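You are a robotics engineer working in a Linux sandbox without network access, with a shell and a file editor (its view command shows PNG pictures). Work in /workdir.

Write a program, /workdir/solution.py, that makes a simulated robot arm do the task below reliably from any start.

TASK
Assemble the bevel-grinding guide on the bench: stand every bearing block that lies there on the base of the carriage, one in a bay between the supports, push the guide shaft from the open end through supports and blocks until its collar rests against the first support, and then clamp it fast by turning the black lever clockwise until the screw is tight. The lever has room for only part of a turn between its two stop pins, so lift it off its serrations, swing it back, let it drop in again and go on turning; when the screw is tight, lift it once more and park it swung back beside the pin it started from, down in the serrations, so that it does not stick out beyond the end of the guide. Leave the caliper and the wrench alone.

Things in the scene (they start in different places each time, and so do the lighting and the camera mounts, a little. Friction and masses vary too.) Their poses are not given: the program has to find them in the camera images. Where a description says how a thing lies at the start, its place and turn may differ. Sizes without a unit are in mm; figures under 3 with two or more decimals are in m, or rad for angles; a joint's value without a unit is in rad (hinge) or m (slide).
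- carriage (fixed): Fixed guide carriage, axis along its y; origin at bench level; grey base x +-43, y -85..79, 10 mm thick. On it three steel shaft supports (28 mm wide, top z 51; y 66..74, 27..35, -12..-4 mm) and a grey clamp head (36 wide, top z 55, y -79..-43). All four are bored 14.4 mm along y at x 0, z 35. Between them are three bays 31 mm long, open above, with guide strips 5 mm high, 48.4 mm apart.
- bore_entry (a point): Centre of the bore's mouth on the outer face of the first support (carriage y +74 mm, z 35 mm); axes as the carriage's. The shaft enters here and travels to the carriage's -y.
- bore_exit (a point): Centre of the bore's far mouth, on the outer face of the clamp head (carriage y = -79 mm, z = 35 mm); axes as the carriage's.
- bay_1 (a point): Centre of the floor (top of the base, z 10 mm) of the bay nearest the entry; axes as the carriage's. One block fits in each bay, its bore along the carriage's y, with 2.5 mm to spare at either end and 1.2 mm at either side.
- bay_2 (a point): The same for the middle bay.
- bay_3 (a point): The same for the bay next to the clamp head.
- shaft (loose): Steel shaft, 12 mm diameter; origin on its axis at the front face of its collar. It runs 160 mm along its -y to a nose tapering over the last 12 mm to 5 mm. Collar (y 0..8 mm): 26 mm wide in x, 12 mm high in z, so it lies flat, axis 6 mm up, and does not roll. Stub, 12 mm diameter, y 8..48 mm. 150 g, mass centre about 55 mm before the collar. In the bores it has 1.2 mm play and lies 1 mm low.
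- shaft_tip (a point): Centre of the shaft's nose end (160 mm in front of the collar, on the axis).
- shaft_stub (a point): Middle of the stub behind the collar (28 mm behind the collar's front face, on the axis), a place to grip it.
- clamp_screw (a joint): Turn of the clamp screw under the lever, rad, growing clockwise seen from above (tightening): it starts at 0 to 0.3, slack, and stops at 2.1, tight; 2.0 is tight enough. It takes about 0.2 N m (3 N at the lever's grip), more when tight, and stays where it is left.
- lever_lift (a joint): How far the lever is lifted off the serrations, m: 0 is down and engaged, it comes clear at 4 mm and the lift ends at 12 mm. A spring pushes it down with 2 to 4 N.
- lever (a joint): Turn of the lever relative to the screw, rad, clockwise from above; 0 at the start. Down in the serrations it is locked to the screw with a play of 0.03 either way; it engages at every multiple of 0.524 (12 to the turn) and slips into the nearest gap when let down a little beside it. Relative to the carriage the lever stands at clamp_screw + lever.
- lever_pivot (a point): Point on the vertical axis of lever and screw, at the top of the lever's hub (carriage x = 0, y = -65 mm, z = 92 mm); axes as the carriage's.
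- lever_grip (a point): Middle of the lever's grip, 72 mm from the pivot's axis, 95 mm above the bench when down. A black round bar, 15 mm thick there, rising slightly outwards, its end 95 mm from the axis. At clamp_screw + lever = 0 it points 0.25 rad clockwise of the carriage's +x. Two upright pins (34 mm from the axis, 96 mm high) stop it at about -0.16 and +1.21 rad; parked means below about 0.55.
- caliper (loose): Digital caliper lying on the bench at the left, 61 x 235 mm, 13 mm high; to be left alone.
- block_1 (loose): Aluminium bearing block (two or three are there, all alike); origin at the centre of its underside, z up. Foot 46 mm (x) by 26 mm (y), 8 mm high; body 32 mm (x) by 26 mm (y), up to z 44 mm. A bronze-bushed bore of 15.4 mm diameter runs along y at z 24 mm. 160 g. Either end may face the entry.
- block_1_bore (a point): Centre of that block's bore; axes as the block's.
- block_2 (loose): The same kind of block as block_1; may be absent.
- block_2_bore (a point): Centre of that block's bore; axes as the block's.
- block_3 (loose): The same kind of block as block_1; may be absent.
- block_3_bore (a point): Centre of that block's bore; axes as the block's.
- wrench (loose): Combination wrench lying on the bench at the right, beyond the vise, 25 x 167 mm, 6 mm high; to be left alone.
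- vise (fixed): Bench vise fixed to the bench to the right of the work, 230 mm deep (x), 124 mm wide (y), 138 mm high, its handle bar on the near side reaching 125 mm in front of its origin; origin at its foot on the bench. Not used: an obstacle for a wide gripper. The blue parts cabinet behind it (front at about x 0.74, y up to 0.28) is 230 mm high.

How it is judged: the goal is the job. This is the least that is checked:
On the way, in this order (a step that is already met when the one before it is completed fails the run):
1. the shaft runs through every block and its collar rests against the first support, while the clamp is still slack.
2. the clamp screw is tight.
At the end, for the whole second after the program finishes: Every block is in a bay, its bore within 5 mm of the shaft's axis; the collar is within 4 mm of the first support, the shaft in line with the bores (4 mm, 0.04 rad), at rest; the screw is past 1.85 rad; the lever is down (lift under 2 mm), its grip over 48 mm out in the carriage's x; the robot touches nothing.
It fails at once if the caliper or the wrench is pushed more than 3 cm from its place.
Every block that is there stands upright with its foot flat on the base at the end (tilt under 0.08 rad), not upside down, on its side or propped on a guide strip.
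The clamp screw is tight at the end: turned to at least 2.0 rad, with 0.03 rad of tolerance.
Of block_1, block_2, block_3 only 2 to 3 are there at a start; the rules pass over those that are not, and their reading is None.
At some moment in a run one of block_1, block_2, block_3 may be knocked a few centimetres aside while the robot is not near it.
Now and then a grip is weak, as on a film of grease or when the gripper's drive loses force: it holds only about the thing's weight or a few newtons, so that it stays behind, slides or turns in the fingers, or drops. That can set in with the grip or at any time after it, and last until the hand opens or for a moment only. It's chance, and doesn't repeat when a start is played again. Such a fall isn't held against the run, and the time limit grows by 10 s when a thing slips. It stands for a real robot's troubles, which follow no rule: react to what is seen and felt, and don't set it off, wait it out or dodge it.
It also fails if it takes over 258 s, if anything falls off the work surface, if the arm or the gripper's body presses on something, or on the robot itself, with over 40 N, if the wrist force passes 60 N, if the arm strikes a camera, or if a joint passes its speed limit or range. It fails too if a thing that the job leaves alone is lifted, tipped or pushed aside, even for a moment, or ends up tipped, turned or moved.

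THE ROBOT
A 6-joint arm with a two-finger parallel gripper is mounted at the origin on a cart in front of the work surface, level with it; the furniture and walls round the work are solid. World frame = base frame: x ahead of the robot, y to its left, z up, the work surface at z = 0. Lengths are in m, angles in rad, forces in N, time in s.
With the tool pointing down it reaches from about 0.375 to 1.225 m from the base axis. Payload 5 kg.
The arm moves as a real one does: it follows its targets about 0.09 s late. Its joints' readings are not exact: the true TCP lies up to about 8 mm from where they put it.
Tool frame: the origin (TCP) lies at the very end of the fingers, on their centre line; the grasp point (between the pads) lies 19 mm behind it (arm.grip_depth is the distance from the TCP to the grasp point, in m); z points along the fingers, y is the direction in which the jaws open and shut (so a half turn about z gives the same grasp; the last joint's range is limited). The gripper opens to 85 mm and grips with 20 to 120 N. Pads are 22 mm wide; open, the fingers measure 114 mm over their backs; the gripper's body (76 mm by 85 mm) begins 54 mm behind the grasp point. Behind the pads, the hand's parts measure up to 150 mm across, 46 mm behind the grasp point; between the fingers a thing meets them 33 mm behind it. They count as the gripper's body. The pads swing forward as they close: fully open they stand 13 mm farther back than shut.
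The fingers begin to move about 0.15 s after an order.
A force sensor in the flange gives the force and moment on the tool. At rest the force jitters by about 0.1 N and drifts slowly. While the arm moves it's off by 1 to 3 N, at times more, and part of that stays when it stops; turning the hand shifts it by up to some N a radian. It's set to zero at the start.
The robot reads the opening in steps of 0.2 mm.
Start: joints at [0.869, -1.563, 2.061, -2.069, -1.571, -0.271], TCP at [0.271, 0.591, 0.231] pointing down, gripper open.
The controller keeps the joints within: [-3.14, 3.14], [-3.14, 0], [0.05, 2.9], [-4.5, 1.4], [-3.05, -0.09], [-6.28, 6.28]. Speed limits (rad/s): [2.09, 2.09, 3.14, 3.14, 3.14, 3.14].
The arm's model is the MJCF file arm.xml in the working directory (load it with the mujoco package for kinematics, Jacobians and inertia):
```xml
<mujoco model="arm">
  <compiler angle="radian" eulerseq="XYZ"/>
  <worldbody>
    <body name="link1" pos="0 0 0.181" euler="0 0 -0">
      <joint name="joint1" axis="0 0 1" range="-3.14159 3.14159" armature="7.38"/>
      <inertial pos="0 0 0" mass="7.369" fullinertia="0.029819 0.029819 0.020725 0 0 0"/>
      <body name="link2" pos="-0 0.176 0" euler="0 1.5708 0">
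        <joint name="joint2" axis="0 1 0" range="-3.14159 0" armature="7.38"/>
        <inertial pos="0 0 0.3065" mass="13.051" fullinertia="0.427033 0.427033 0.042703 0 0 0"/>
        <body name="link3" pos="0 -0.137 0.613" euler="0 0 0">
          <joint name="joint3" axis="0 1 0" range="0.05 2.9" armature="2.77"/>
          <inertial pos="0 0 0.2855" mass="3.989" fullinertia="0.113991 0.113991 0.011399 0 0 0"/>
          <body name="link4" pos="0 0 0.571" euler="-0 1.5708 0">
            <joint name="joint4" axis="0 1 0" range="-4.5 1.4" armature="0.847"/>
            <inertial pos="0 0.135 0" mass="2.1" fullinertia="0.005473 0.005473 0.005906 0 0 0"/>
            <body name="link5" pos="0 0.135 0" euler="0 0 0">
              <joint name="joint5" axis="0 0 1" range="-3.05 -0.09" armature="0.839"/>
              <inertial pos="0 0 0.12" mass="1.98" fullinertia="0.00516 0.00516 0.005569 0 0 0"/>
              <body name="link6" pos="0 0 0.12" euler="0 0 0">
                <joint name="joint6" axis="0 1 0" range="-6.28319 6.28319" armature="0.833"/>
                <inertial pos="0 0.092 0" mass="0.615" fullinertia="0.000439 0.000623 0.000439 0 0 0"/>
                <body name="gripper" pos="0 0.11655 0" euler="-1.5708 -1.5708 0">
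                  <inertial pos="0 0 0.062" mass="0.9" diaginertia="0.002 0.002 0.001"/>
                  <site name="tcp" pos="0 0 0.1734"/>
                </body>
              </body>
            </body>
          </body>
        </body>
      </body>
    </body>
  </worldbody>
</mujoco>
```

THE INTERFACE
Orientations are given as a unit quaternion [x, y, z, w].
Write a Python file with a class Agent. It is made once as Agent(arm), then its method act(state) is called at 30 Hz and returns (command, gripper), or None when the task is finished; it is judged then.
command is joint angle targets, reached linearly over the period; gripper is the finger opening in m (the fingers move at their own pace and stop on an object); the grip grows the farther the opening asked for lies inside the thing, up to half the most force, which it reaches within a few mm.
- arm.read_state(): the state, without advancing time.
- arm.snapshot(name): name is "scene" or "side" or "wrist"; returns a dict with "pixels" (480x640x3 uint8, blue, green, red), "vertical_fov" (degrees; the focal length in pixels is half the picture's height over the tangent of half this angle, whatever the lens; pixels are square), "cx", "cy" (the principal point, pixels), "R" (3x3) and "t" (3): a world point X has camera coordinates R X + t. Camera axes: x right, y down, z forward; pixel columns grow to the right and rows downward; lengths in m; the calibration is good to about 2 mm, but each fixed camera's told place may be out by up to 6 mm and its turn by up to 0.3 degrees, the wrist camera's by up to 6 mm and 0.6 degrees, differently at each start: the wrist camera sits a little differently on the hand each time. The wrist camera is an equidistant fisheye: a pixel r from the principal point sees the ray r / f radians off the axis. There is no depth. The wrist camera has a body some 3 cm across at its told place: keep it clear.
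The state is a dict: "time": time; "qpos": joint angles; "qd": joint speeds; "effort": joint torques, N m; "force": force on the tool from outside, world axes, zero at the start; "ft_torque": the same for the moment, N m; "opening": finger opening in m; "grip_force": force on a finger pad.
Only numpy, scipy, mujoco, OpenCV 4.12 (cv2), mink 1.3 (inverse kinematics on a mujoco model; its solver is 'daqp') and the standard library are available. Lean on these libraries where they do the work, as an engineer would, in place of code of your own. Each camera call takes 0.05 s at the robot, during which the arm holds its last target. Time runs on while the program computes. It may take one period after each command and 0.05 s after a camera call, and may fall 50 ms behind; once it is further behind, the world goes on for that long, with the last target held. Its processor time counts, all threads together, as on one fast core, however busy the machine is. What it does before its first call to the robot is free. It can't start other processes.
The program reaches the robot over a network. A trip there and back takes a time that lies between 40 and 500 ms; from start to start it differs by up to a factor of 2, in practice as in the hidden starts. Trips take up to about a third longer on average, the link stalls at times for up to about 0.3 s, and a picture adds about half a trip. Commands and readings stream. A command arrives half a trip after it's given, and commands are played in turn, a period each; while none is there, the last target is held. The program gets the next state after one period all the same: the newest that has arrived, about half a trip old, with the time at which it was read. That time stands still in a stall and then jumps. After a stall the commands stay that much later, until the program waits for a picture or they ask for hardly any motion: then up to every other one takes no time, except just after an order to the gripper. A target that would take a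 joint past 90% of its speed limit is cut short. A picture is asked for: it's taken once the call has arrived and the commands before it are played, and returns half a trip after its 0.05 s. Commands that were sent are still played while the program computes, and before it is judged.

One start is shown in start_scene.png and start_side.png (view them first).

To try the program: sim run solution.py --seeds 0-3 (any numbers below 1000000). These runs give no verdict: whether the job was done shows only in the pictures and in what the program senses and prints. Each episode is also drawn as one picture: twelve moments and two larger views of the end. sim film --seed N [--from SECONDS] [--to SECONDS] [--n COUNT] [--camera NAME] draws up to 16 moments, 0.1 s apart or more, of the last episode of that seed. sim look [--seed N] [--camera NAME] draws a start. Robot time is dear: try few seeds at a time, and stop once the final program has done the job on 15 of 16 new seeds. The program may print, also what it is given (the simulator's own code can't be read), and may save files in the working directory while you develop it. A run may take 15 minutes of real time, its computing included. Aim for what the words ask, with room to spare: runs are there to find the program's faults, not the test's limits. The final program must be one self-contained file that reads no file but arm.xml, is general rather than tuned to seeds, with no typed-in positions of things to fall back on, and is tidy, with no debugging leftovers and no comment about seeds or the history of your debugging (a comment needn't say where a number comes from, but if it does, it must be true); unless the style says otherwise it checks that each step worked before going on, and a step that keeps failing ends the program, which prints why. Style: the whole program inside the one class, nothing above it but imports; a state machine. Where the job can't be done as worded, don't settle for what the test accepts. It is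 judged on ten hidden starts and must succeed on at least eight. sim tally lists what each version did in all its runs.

View /workdir/start_scene.png

View /workdir/start_side.png

```bash
cd /workdir; ls -la; cat arm.xml | head -50; sim --help; nproc; python3 -V
```

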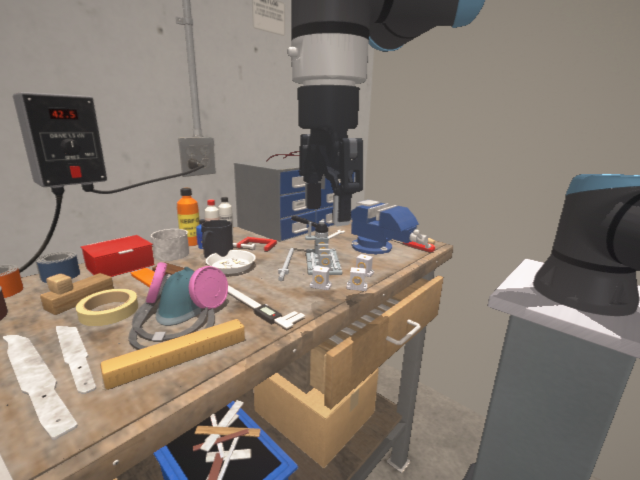

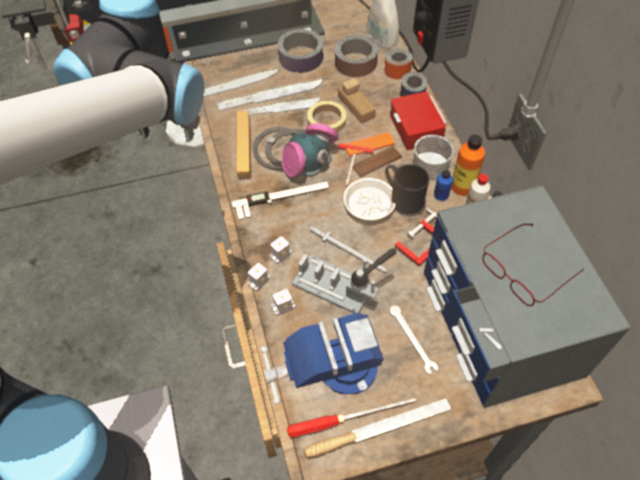

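```text
total 844
drwxr-xr-x  3 agent agent   4096 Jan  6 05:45 .
drwxr-xr-x 23 root  root    4096 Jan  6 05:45 ..
-rw-r--r--  1 agent agent   1916 Jan  1  1970 arm.xml
drwxr-xr-x  2 agent agent   4096 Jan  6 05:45 pics
-rw-r--r--  1 agent agent 348362 Jan  1  1970 start_scene.png
-rw-r--r--  1 agent agent 495067 Jan  1  1970 start_side.png
<mujoco model="arm">
  <compiler angle="radian" eulerseq="XYZ"/>
  <worldbody>
    <body name="link1" pos="0 0 0.181" euler="0 0 -0">
      <joint name="joint1" axis="0 0 1" range="-3.14159 3.14159" armature="7.38"/>
      <inertial pos="0 0 0" mass="7.369" fullinertia="0.029819 0.029819 0.020725 0 0 0"/>
      <body name="link2" pos="-0 0.176 0" euler="0 1.5708 0">
        <joint name="joint2" axis="0 1 0" range="-3.14159 0" armature="7.38"/>
        <inertial pos="0 0 0.3065" mass="13.051" fullinertia="0.427033 0.427033 0.042703 0 0 0"/>
        <body name="link3" pos="0 -0.137 0.613" euler="0 0 0">
          <joint name="joint3" axis="0 1 0" range="0.05 2.9" armature="2.77"/>
          <inertial pos="0 0 0.2855" mass="3.989" fullinertia="0.113991 0.113991 0.011399 0 0 0"/>
          <body name="link4" pos="0 0 0.571" euler="-0 1.5708 0">
            <joint name="joint4" axis="0 1 0" range="-4.5 1.4" armature="0.847"/>
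            <inertial pos="0 0.135 0" mass="2.1" fullinertia="0.005473 0.005473 0.005906 0 0 0"/>
            <body name="link5" pos="0 0.135 0" euler="0 0 0">
              <joint name="joint5" axis="0 0 1" range="-3.05 -0.09" armature="0.839"/>
              <inertial pos="0 0 0.12" mass="1.98" fullinertia="0.00516 0.00516 0.005569 0 0 0"/>
              <body name="link6" pos="0 0 0.12" euler="0 0 0">
                <joint name="joint6" axis="0 1 0" range="-6.28319 6.28319" armature="0.833"/>
                <inertial pos="0 0.092 0" mass="0.615" fullinertia="0.000439 0.000623 0.000439 0 0 0"/>
                <body name="gripper" pos="0 0.11655 0" euler="-1.5708 -1.5708 0">
                  <inertial pos="0 0 0.062" mass="0.9" diaginertia="0.002 0.002 0.001"/>
                  <site name="tcp" pos="0 0 0.1734"/>
                </body>
              </body>
            </body>
          </body>
        </body>
      </body>
    </body>
  </worldbody>
</mujoco>usage: sim [-h] {run,look,film,tally} ...

positional arguments:
  {run,look,film,tally}

options:
  -h, --help            show this help message and exit
4
Python 3.13.15
```

```bash
cd /workdir; for c in run look film tally; do sim $c --help; done; ls pics; sim tally
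```

```text
usage: sim run [-h] [--seeds SEEDS] [--film] program

positional arguments:
  program

options:
  -h, --help     show this help message and exit
  --seeds SEEDS
  --film
usage: sim look [-h] [--seed SEED] [--camera CAMERA]

options:
  -h, --help       show this help message and exit
  --seed SEED
  --camera CAMERA
usage: sim film [-h] [--seed SEED] [--from START] [--to STOP] [--n N]
                [--camera CAMERA]

options:
  -h, --help       show this help message and exit
  --seed SEED
  --from START
  --to STOP
  --n N
  --camera CAMERA
usage: sim tally [-h] [program]

positional arguments:
  program

options:
  -h, --help  show this help message and exit
no runs yet
```

```bash
cd /workdir; for s in 0 1 2 3 4 5; do sim look --seed $s --camera side; done; sim look --seed 0 --camera wrist; ls pics
```

```text
picture: /workdir/pics/look_1.png
picture: /workdir/pics/look_2.png
picture: /workdir/pics/look_3.png
picture: /workdir/pics/look_4.png
picture: /workdir/pics/look_5.png
picture: /workdir/pics/look_6.png
picture: /workdir/pics/look_7.png
look_1.png
look_2.png
look_3.png
look_4.png
look_5.png
look_6.png
look_7.png
```

```bash
cd /workdir; python3 -c "
import cv2,numpy as np
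ims=[cv2.imread(f'pics/look_{i}.png') for i in range(1,7)]
print(ims[0].shape)
c=[cv2.resize(i[150:400,200:480],None,fx=2.2,fy=2.2,interpolation=cv2.INTER_CUBIC) for i in ims]
cv2.imwrite('m.png',np.vstack([np.hstack(c[:3]),np.hstack(c[3:])]))"
```

View /workdir/m.png

View /workdir/pics/look_7.png

```text
(480, 640, 3)
```

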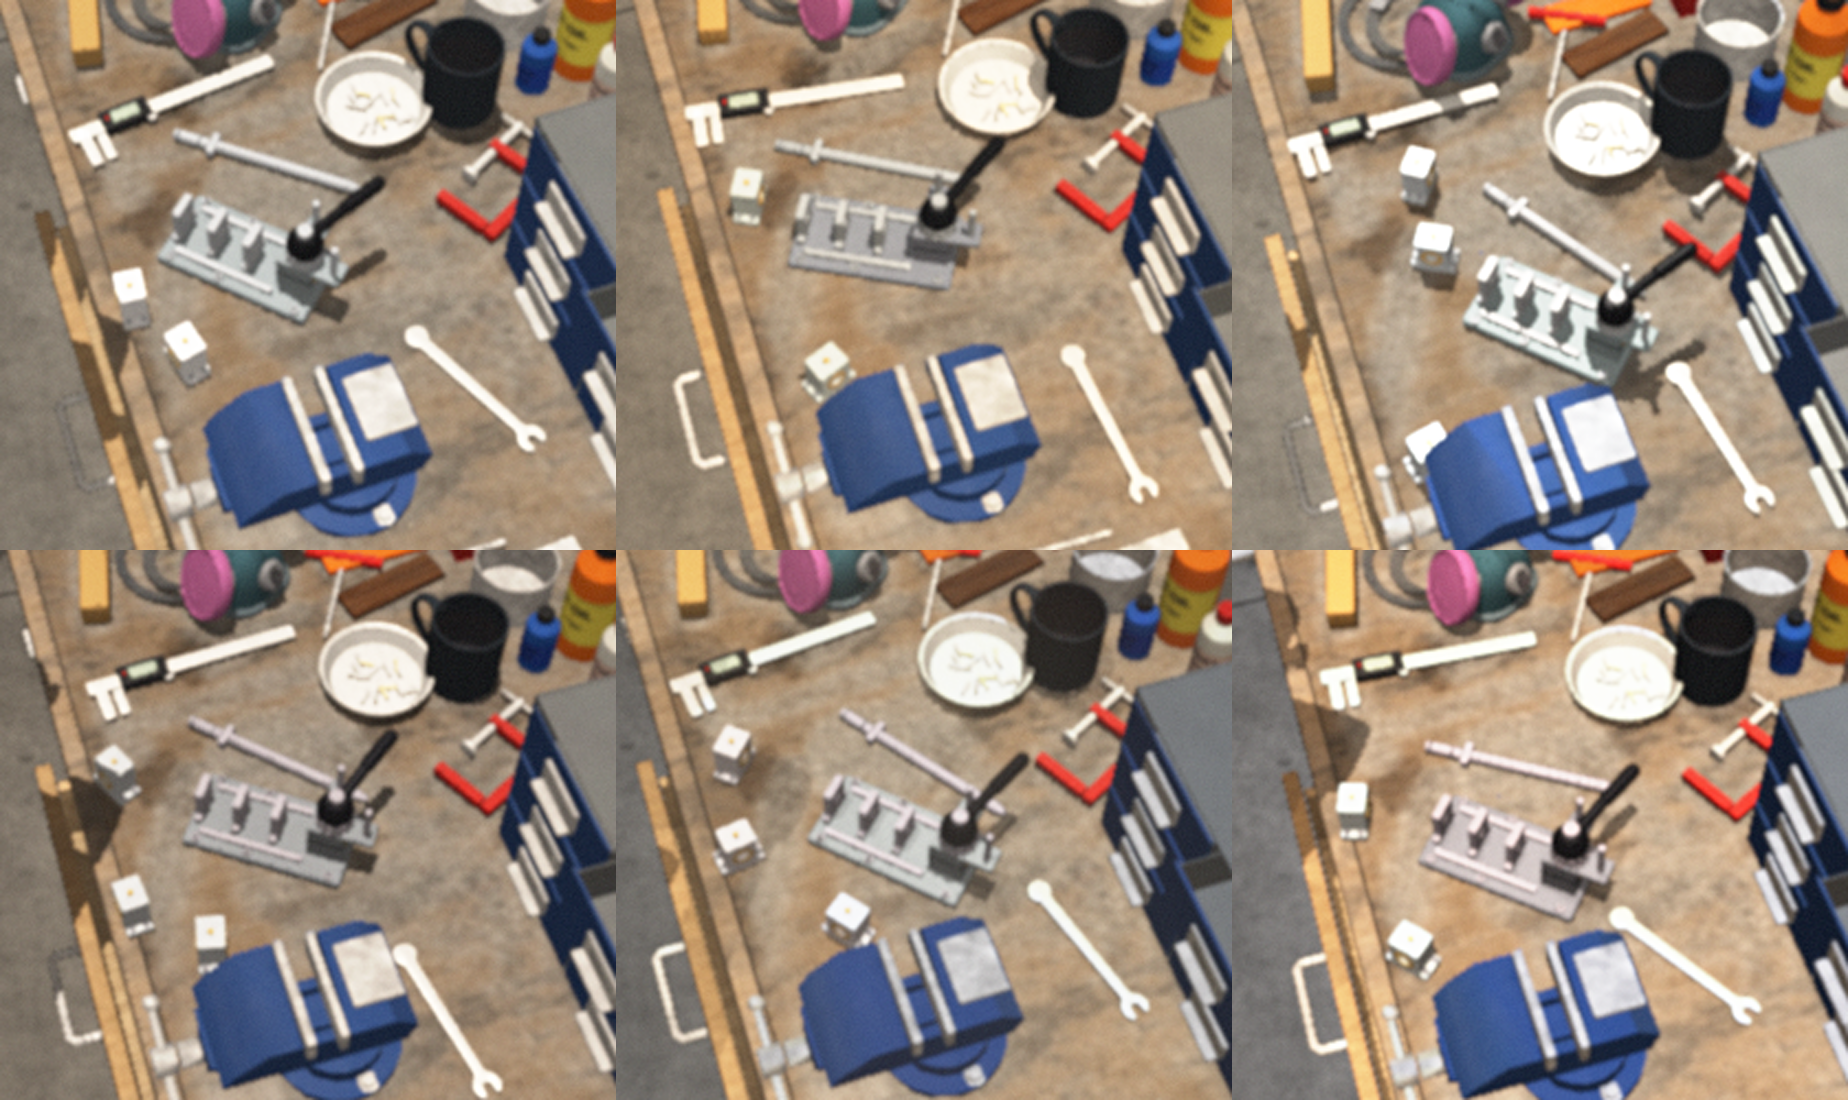

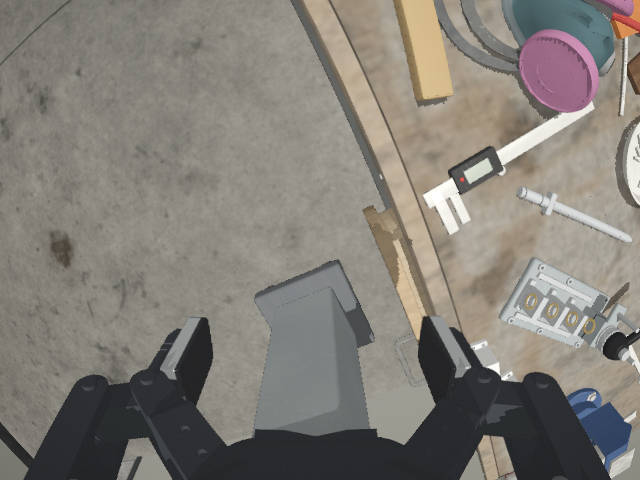

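```bash
cd /workdir; mkdir -p dev data; cat > dev/e0.py <<'E'
import numpy as np, mujoco, pickle
class Agent:
    def __init__(s, arm):
        s.arm=arm
        s.m=mujoco.MjModel.from_xml_path('arm.xml'); s.d=mujoco.MjData(s.m)
    def act(s,st):
        np.set_printoptions(precision=4,suppress=True)
        print(st, [a for a in dir(s.arm) if not a.startswith('_')], s.arm.grip_depth)
        s.d.qpos[:]=st['qpos']; mujoco.mj_kinematics(s.m,s.d)
        p=s.d.site_xpos[0];R=s.d.site_xmat[0].reshape(3,3)
        print(p,R)
        o={}
        for n in ['scene','side','wrist']:
            c=s.arm.snapshot(n); o[n]=c
            print(n,{k:v for k,v in c.items() if k!='pixels'}, -np.array(c['R']).T@c['t'], s.arm.read_state()['time'])
        C=-np.array(c['R']).T@c['t']
        print('cam in tool',R.T@(C-p),R.T@np.array(c['R']).T)
        pickle.dump(o,open('data/e0.pkl','wb'))
        return None
E
sim run dev/e0.py --seeds 0
```

```text
seed 0: ran (1.77 s)
  peaks (forces smoothed over 0.04 s; joint_speed as a share of its limit): {'wrist_N': 0.02, 'joint_speed': 0.0}
  printed:
    {'time': 0.0, 'qpos': array([ 0.869 , -1.5633,  2.0612, -2.0688, -1.5708, -0.271 ]), 'qd': array([ 0.0008, -0.0007, -0.0014, -0.0014, -0.0007, -0.0001]), 'effort': array([  0.0082, -42.4513, -41.2644,  -4.1008,  -0.0012,   0.004 ]), 'force': array([0., 0., 0.]), 'ft_torque': array([-0.0001, -0.0011,  0.0006]), 'grip_force': 0.0, 'opening': 0.085511} ['MotionError', 'grip_depth', 'read_state', 'snapshot'] 0.0187
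    [0.2715 0.5906 0.2313] [[ 0.4176  0.9086  0.0001]
     [ 0.9086 -0.4176  0.0001]
     [ 0.0001  0.     -1.    ]]
    scene {'vertical_fov': 70.00540572762218, 'cx': 313.7443530805117, 'cy': 238.56805089712225, 'R': array([[-0.7631, -0.6458, -0.0256],
           [-0.1783,  0.2484, -0.9521],
           [ 0.6213, -0.7219, -0.3047]]), 't': array([0.5859, 0.0906, 0.7648])} [-0.0119  0.908   0.3343] 0.1167
    side {'vertical_fov': 41.522526182063984, 'cx': 327.24903540974947, 'cy': 254.92189580541609, 'R': array([[ 0.943 , -0.3325, -0.0149],
           [-0.2855, -0.7853, -0.5494],
           [ 0.1709,  0.5223, -0.8354]]), 't': array([-0.3841,  0.4383,  1.1276])} [ 0.2946 -0.3725  1.1771] 0.2583
    wrist {'vertical_fov': 64.79138229988767, 'cx': 317.388142947494, 'cy': 238.10359830007042, 'R': array([[ 0.908 , -0.4189,  0.0006],
           [-0.398 , -0.8622,  0.3134],
           [-0.1307, -0.2848, -0.9496]]), 't': array([-0.003 ,  0.5769,  0.5847])} [0.3087 0.6627 0.3744] 0.4417
    cam in tool [ 0.0811  0.0038 -0.1431] [[-0.0014 -0.9496 -0.3134]
     [ 1.     -0.0016  0.0001]
     [-0.0006 -0.3134  0.9496]]
1 run
```

```bash
cd /workdir; cat > dev/top.py <<'E'
import numpy as np,cv2,pickle
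o=pickle.load(open('data/e0.pkl','rb'))
c=o['side'];f=240/np.tan(np.radians(c['vertical_fov'])/2)
xs=np.arange(0.2,1.0,0.0008);ys=np.arange(0.75,-0.15,-0.0008)
X,Y=np.meshgrid(xs,ys);P=np.stack([X,Y,0*X],-1)@c['R'].T+c['t']
im=cv2.remap(c['pixels'],(P[...,0]/P[...,2]*f+c['cx']).astype('f4'),(P[...,1]/P[...,2]*f+c['cy']).astype('f4'),cv2.INTER_CUBIC)
for x in np.arange(0.2,1,0.1):
    u=int((x-.2)/.0008);cv2.line(im,(u,0),(u,2000),(0,255,0),1);cv2.putText(im,'%.1f'%x,(u,15),0,.5,(0,0,255))
for y in np.arange(-.1,.75,0.1):
    u=int((.75-y)/.0008);cv2.line(im,(0,u),(2000,u),(0,255,0),1);cv2.putText(im,'%.1f'%y,(0,u),0,.5,(0,0,255))
cv2.imwrite('m.png',im)
E
python3 dev/top.py
```

View /workdir/m.png

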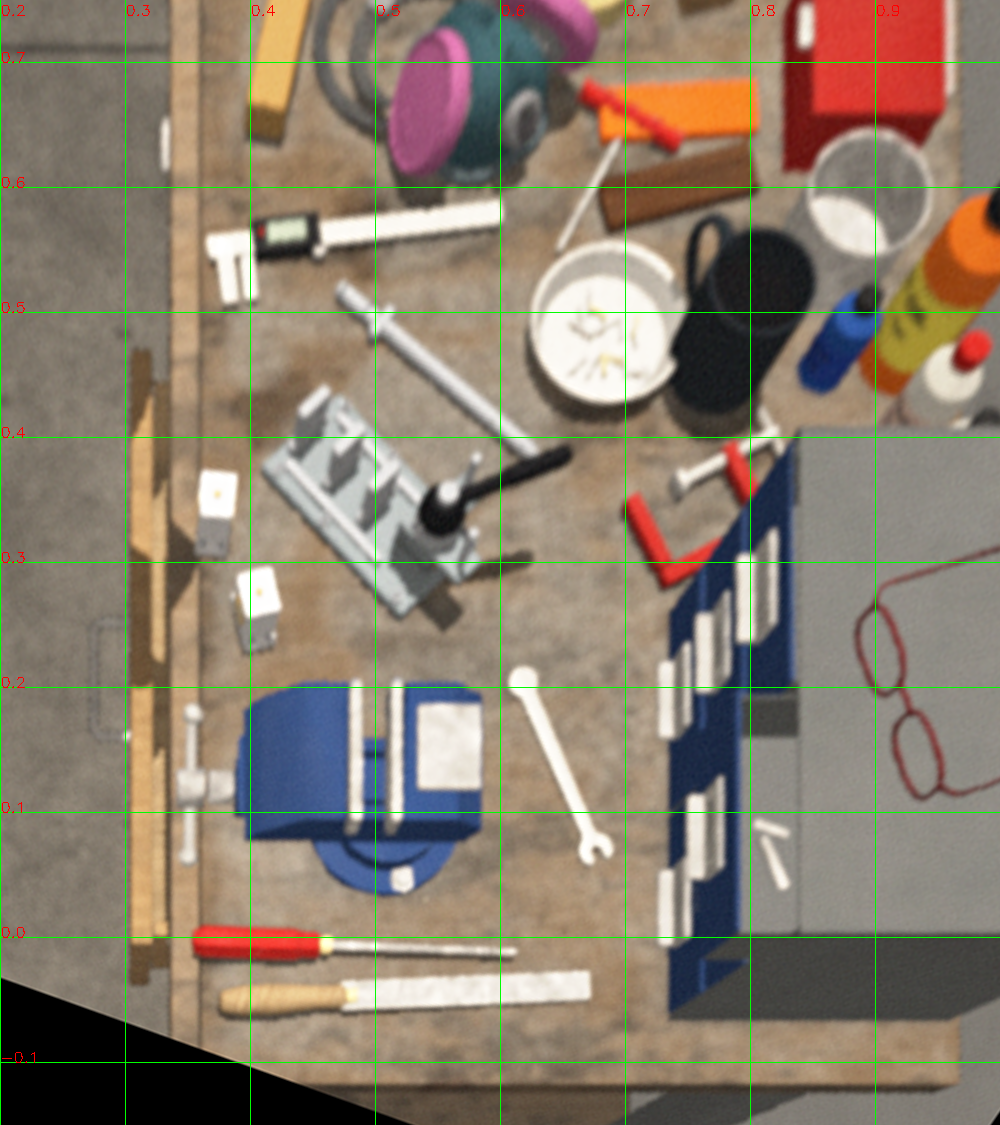

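```bash
cd /workdir; cat > dev/e1.py <<'E'
import numpy as np, mujoco, pickle, mink, os, time
from scipy.spatial.transform import Rotation as Rot
class Agent:
    def __init__(s, arm):
        s.arm=arm
        s.m=mujoco.MjModel.from_xml_path('arm.xml'); s.d=mujoco.MjData(s.m)
        s.cfg=mink.Configuration(s.m); s.task=mink.FrameTask('tcp','site',1.,1.)
        s.g=s.run(); s.log=[]
    def fk(s,q):
        s.d.qpos[:]=q; mujoco.mj_kinematics(s.m,s.d)
        return s.d.site_xpos[0].copy(),s.d.site_xmat[0].reshape(3,3).copy()
    def ik(s,p,yaw):
        c,n=np.cos(yaw),np.sin(yaw)
        T=np.eye(4);T[:3,:3]=[[c,n,0],[n,-c,0],[0,0,-1]];T[:3,3]=p
        s.task.set_target(mink.SE3.from_matrix(T))
        for _ in range(2): s.cfg.integrate_inplace(mink.solve_ik(s.cfg,[s.task],1.,'daqp',1e-9),1.)
        return s.cfg.q.copy()
    def move(s,p,yaw):
        p=np.array(p);T=max(np.linalg.norm(p-s.p)/.2,abs(yaw-s.yaw)/1.2,.6);n=int(T*30)
        for i in range(1,n+1):
            u=i/n;u=u**3*(10-15*u+6*u*u)
            yield s.ik(s.p+(p-s.p)*u,s.yaw+(yaw-s.yaw)*u)
        s.p,s.yaw=p,yaw
        for i in range(12): yield s.cfg.q.copy()
    def run(s):
        s.cfg.update(s.st['qpos']); s.p,R=s.fk(s.st['qpos']); s.yaw=np.arctan2(R[1,0],R[0,0]); s.grip=.085
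        o=[dict(s.arm.snapshot('side'))]
        def snap():
            c=dict(s.arm.snapshot('wrist')); st=s.arm.read_state(); c['st']=st; c['fk']=s.fk(st['qpos']); c['cmd']=(s.p,s.yaw); o.append(c)
            p,R=c['fk'];C=-c['R'].T@c['t']
            print(round(st['time'],2),np.round((p-s.p)*1e3,2),np.round(R.T@(C-p)*1e3,2),np.round(Rot.from_matrix(R.T@c['R'].T).as_rotvec(),4),st['force'].round(2),st['opening'])
        for cx,cy,z,yaw in [(.47,.47,.2,1.57),(.47,.36,.17,1.57),(.54,.36,.15,0.),(.50,.28,.14,-1.0),(.53,.40,.12,.8),(.40,.42,.11,2.35)]:
            yield from s.move([cx-.04*np.cos(yaw),cy-.04*np.sin(yaw),max(z,.13)],yaw); snap()
        for g in (.05,.032,.012,0.):
            s.grip=g
            for i in range(25): yield s.cfg.q.copy()
            snap()
        n=len([f for f in os.listdir('data') if f.startswith('e1_')])
        pickle.dump((o,s.log),open('data/e1_%d.pkl'%int(o[0]['cx']*1000),'wb')); print(int(o[0]['cx']*1000))
    def act(s,st):
        s.st=st
        q=next(s.g,None)
        s.log.append((st,q,s.grip))
        return None if q is None else (q,s.grip)
E
time sim run dev/e1.py --seeds 0-2
```

```text
seed 0: ran (15.49 s)
  peaks (forces smoothed over 0.04 s; joint_speed as a share of its limit): {'wrist_N': 2.35, 'joint_speed': 0.73}
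  printed:
    1.95 [-0.   -0.01  0.01] [  81.05    3.81 -143.07] [-0.2506 -0.25    1.5578] [-2.95  0.63 -0.08] 0.085045
    3.09 [ 0.01 -0.01  0.01] [  81.05    3.79 -143.08] [-0.2506 -0.25    1.5578] [-3.03  0.65 -0.28] 0.085045
    4.95 [ 0.01 -0.    0.01] [  81.04    3.79 -143.07] [-0.2506 -0.25    1.5578] [ 4.87 -5.    0.15] 0.085045
    6.33 [ 0. -0. -0.] [  81.05    3.8  -143.09] [-0.2506 -0.25    1.5578] [  3.93 -10.68  -0.42] 0.085045
    8.38 [0. 0. 0.] [  81.05    3.8  -143.08] [-0.2506 -0.25    1.5578] [ 1.87 -0.69 -0.04] 0.085045
    10.21 [ 0.01 -0.01 -0.01] [  81.06    3.8  -143.09] [-0.2506 -0.25    1.5578] [-6.53 -3.36  0.22] 0.085045
    11.2 [-0.  0.  0.] [  81.05    3.8  -143.08] [-0.2506 -0.25    1.5578] [-6.49 -3.38  0.36] 0.050095
    12.19 [-0.   -0.   -0.01] [  81.05    3.8  -143.09] [-0.2506 -0.25    1.5578] [-6.6  -3.29  0.2 ] 0.031921
    13.18 [ 0.01 -0.    0.  ] [  81.06    3.8  -143.08] [-0.2506 -0.25    1.5578] [-6.61 -3.29  0.16] 0.012116
    14.16 [-0.01 -0.   -0.01] [  81.04    3.81 -143.09] [-0.2506 -0.25    1.5578] [-6.5  -3.38  0.35] 0.0
    327249
seed 1: ran (15.13 s)
  peaks (forces smoothed over 0.04 s; joint_speed as a share of its limit): {'wrist_N': 2.3, 'joint_speed': 0.72}
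  printed:
    1.88 [ 0.01  0.01 -0.  ] [  81.04    3.8  -143.08] [-0.2506 -0.25    1.5578] [0.93 1.91 0.25] 0.085045
    3.01 [-0.    0.   -0.01] [  81.04    3.81 -143.09] [-0.2506 -0.25    1.5578] [ 1.23  2.45 -0.17] 0.085045
    4.83 [ 0. -0.  0.] [  81.05    3.8  -143.08] [-0.2506 -0.25    1.5578] [-5.36 -0.43 -0.25] 0.085045
    6.19 [-0.01  0.01 -0.01] [  81.07    3.8  -143.09] [-0.2506 -0.25    1.5578] [-6.79  3.62  0.1 ] 0.085045
    8.21 [ 0.01 -0.    0.01] [  81.05    3.8  -143.07] [-0.2506 -0.25    1.5578] [-1.08 -0.9   0.33] 0.085045
    10.01 [0.02 0.01 0.01] [  81.05    3.79 -143.07] [-0.2505 -0.25    1.5578] [2.25 5.28 0.28] 0.085045
    10.97 [-0. -0. -0.] [  81.05    3.8  -143.08] [-0.2506 -0.25    1.5578] [2.28 5.26 0.34] 0.050095
    11.92 [0.   0.   0.01] [  81.05    3.8  -143.08] [-0.2506 -0.25    1.5578] [1.97 5.26 0.28] 0.031921
    12.88 [-0.01 -0.   -0.  ] [  81.05    3.81 -143.08] [-0.2506 -0.25    1.5578] [2.41 5.4  0.34] 0.012116
    13.82 [-0.01 -0.01 -0.02] [  81.04    3.81 -143.1 ] [-0.2506 -0.25    1.5578] [2.35 5.3  0.34] 0.0
    327249
seed 2: ran (15.15 s)
  peaks (forces smoothed over 0.04 s; joint_speed as a share of its limit): {'wrist_N': 2.34, 'joint_speed': 0.73}
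  printed:
    1.88 [ 0.01 -0.   -0.  ] [  81.05    3.8  -143.08] [-0.2506 -0.25    1.5578] [ 0.11  0.13 -0.32] 0.085045
    3.01 [0.02 0.   0.01] [  81.04    3.8  -143.06] [-0.2506 -0.25    1.5578] [0.44 0.29 0.17] 0.085045
    4.83 [ 0. -0.  0.] [  81.05    3.8  -143.08] [-0.2506 -0.25    1.5578] [-0.53 -1.04  0.81] 0.085045
    6.18 [0. 0. 0.] [  81.06    3.81 -143.08] [-0.2506 -0.25    1.5578] [-2.91 -0.04  0.58] 0.085045
    8.22 [ 0.01 -0.    0.01] [  81.05    3.8  -143.07] [-0.2506 -0.25    1.5578] [-0.43 -1.13 -0.25] 0.085045
    10.01 [-0.01  0.01 -0.01] [  81.04    3.81 -143.08] [-0.2506 -0.25    1.5578] [-0.06  1.36  0.3 ] 0.085045
    10.97 [-0.01  0.   -0.01] [  81.05    3.81 -143.08] [-0.2506 -0.25    1.5578] [-0.33  1.51  0.29] 0.050095
    11.93 [0.   0.   0.01] [  81.05    3.8  -143.07] [-0.2506 -0.25    1.5578] [-0.01  1.08  0.38] 0.031921
    12.88 [ 0. -0.  0.] [  81.06    3.8  -143.07] [-0.2506 -0.25    1.5578] [-0.04  1.04  0.19] 0.012116
    13.82 [-0.01 -0.   -0.01] [  81.05    3.81 -143.08] [-0.2506 -0.25    1.5578] [-0.09  0.83  0.28] 0.0
    327249
seed 0 drawn, picture: /workdir/pics/film_4_0.png
seed 1 drawn, picture: /workdir/pics/film_4_1.png
seed 2 drawn, picture: /workdir/pics/film_4_2.png
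3 run

real	0m47.192s
user	0m0.033s
sys	0m0.020s
```

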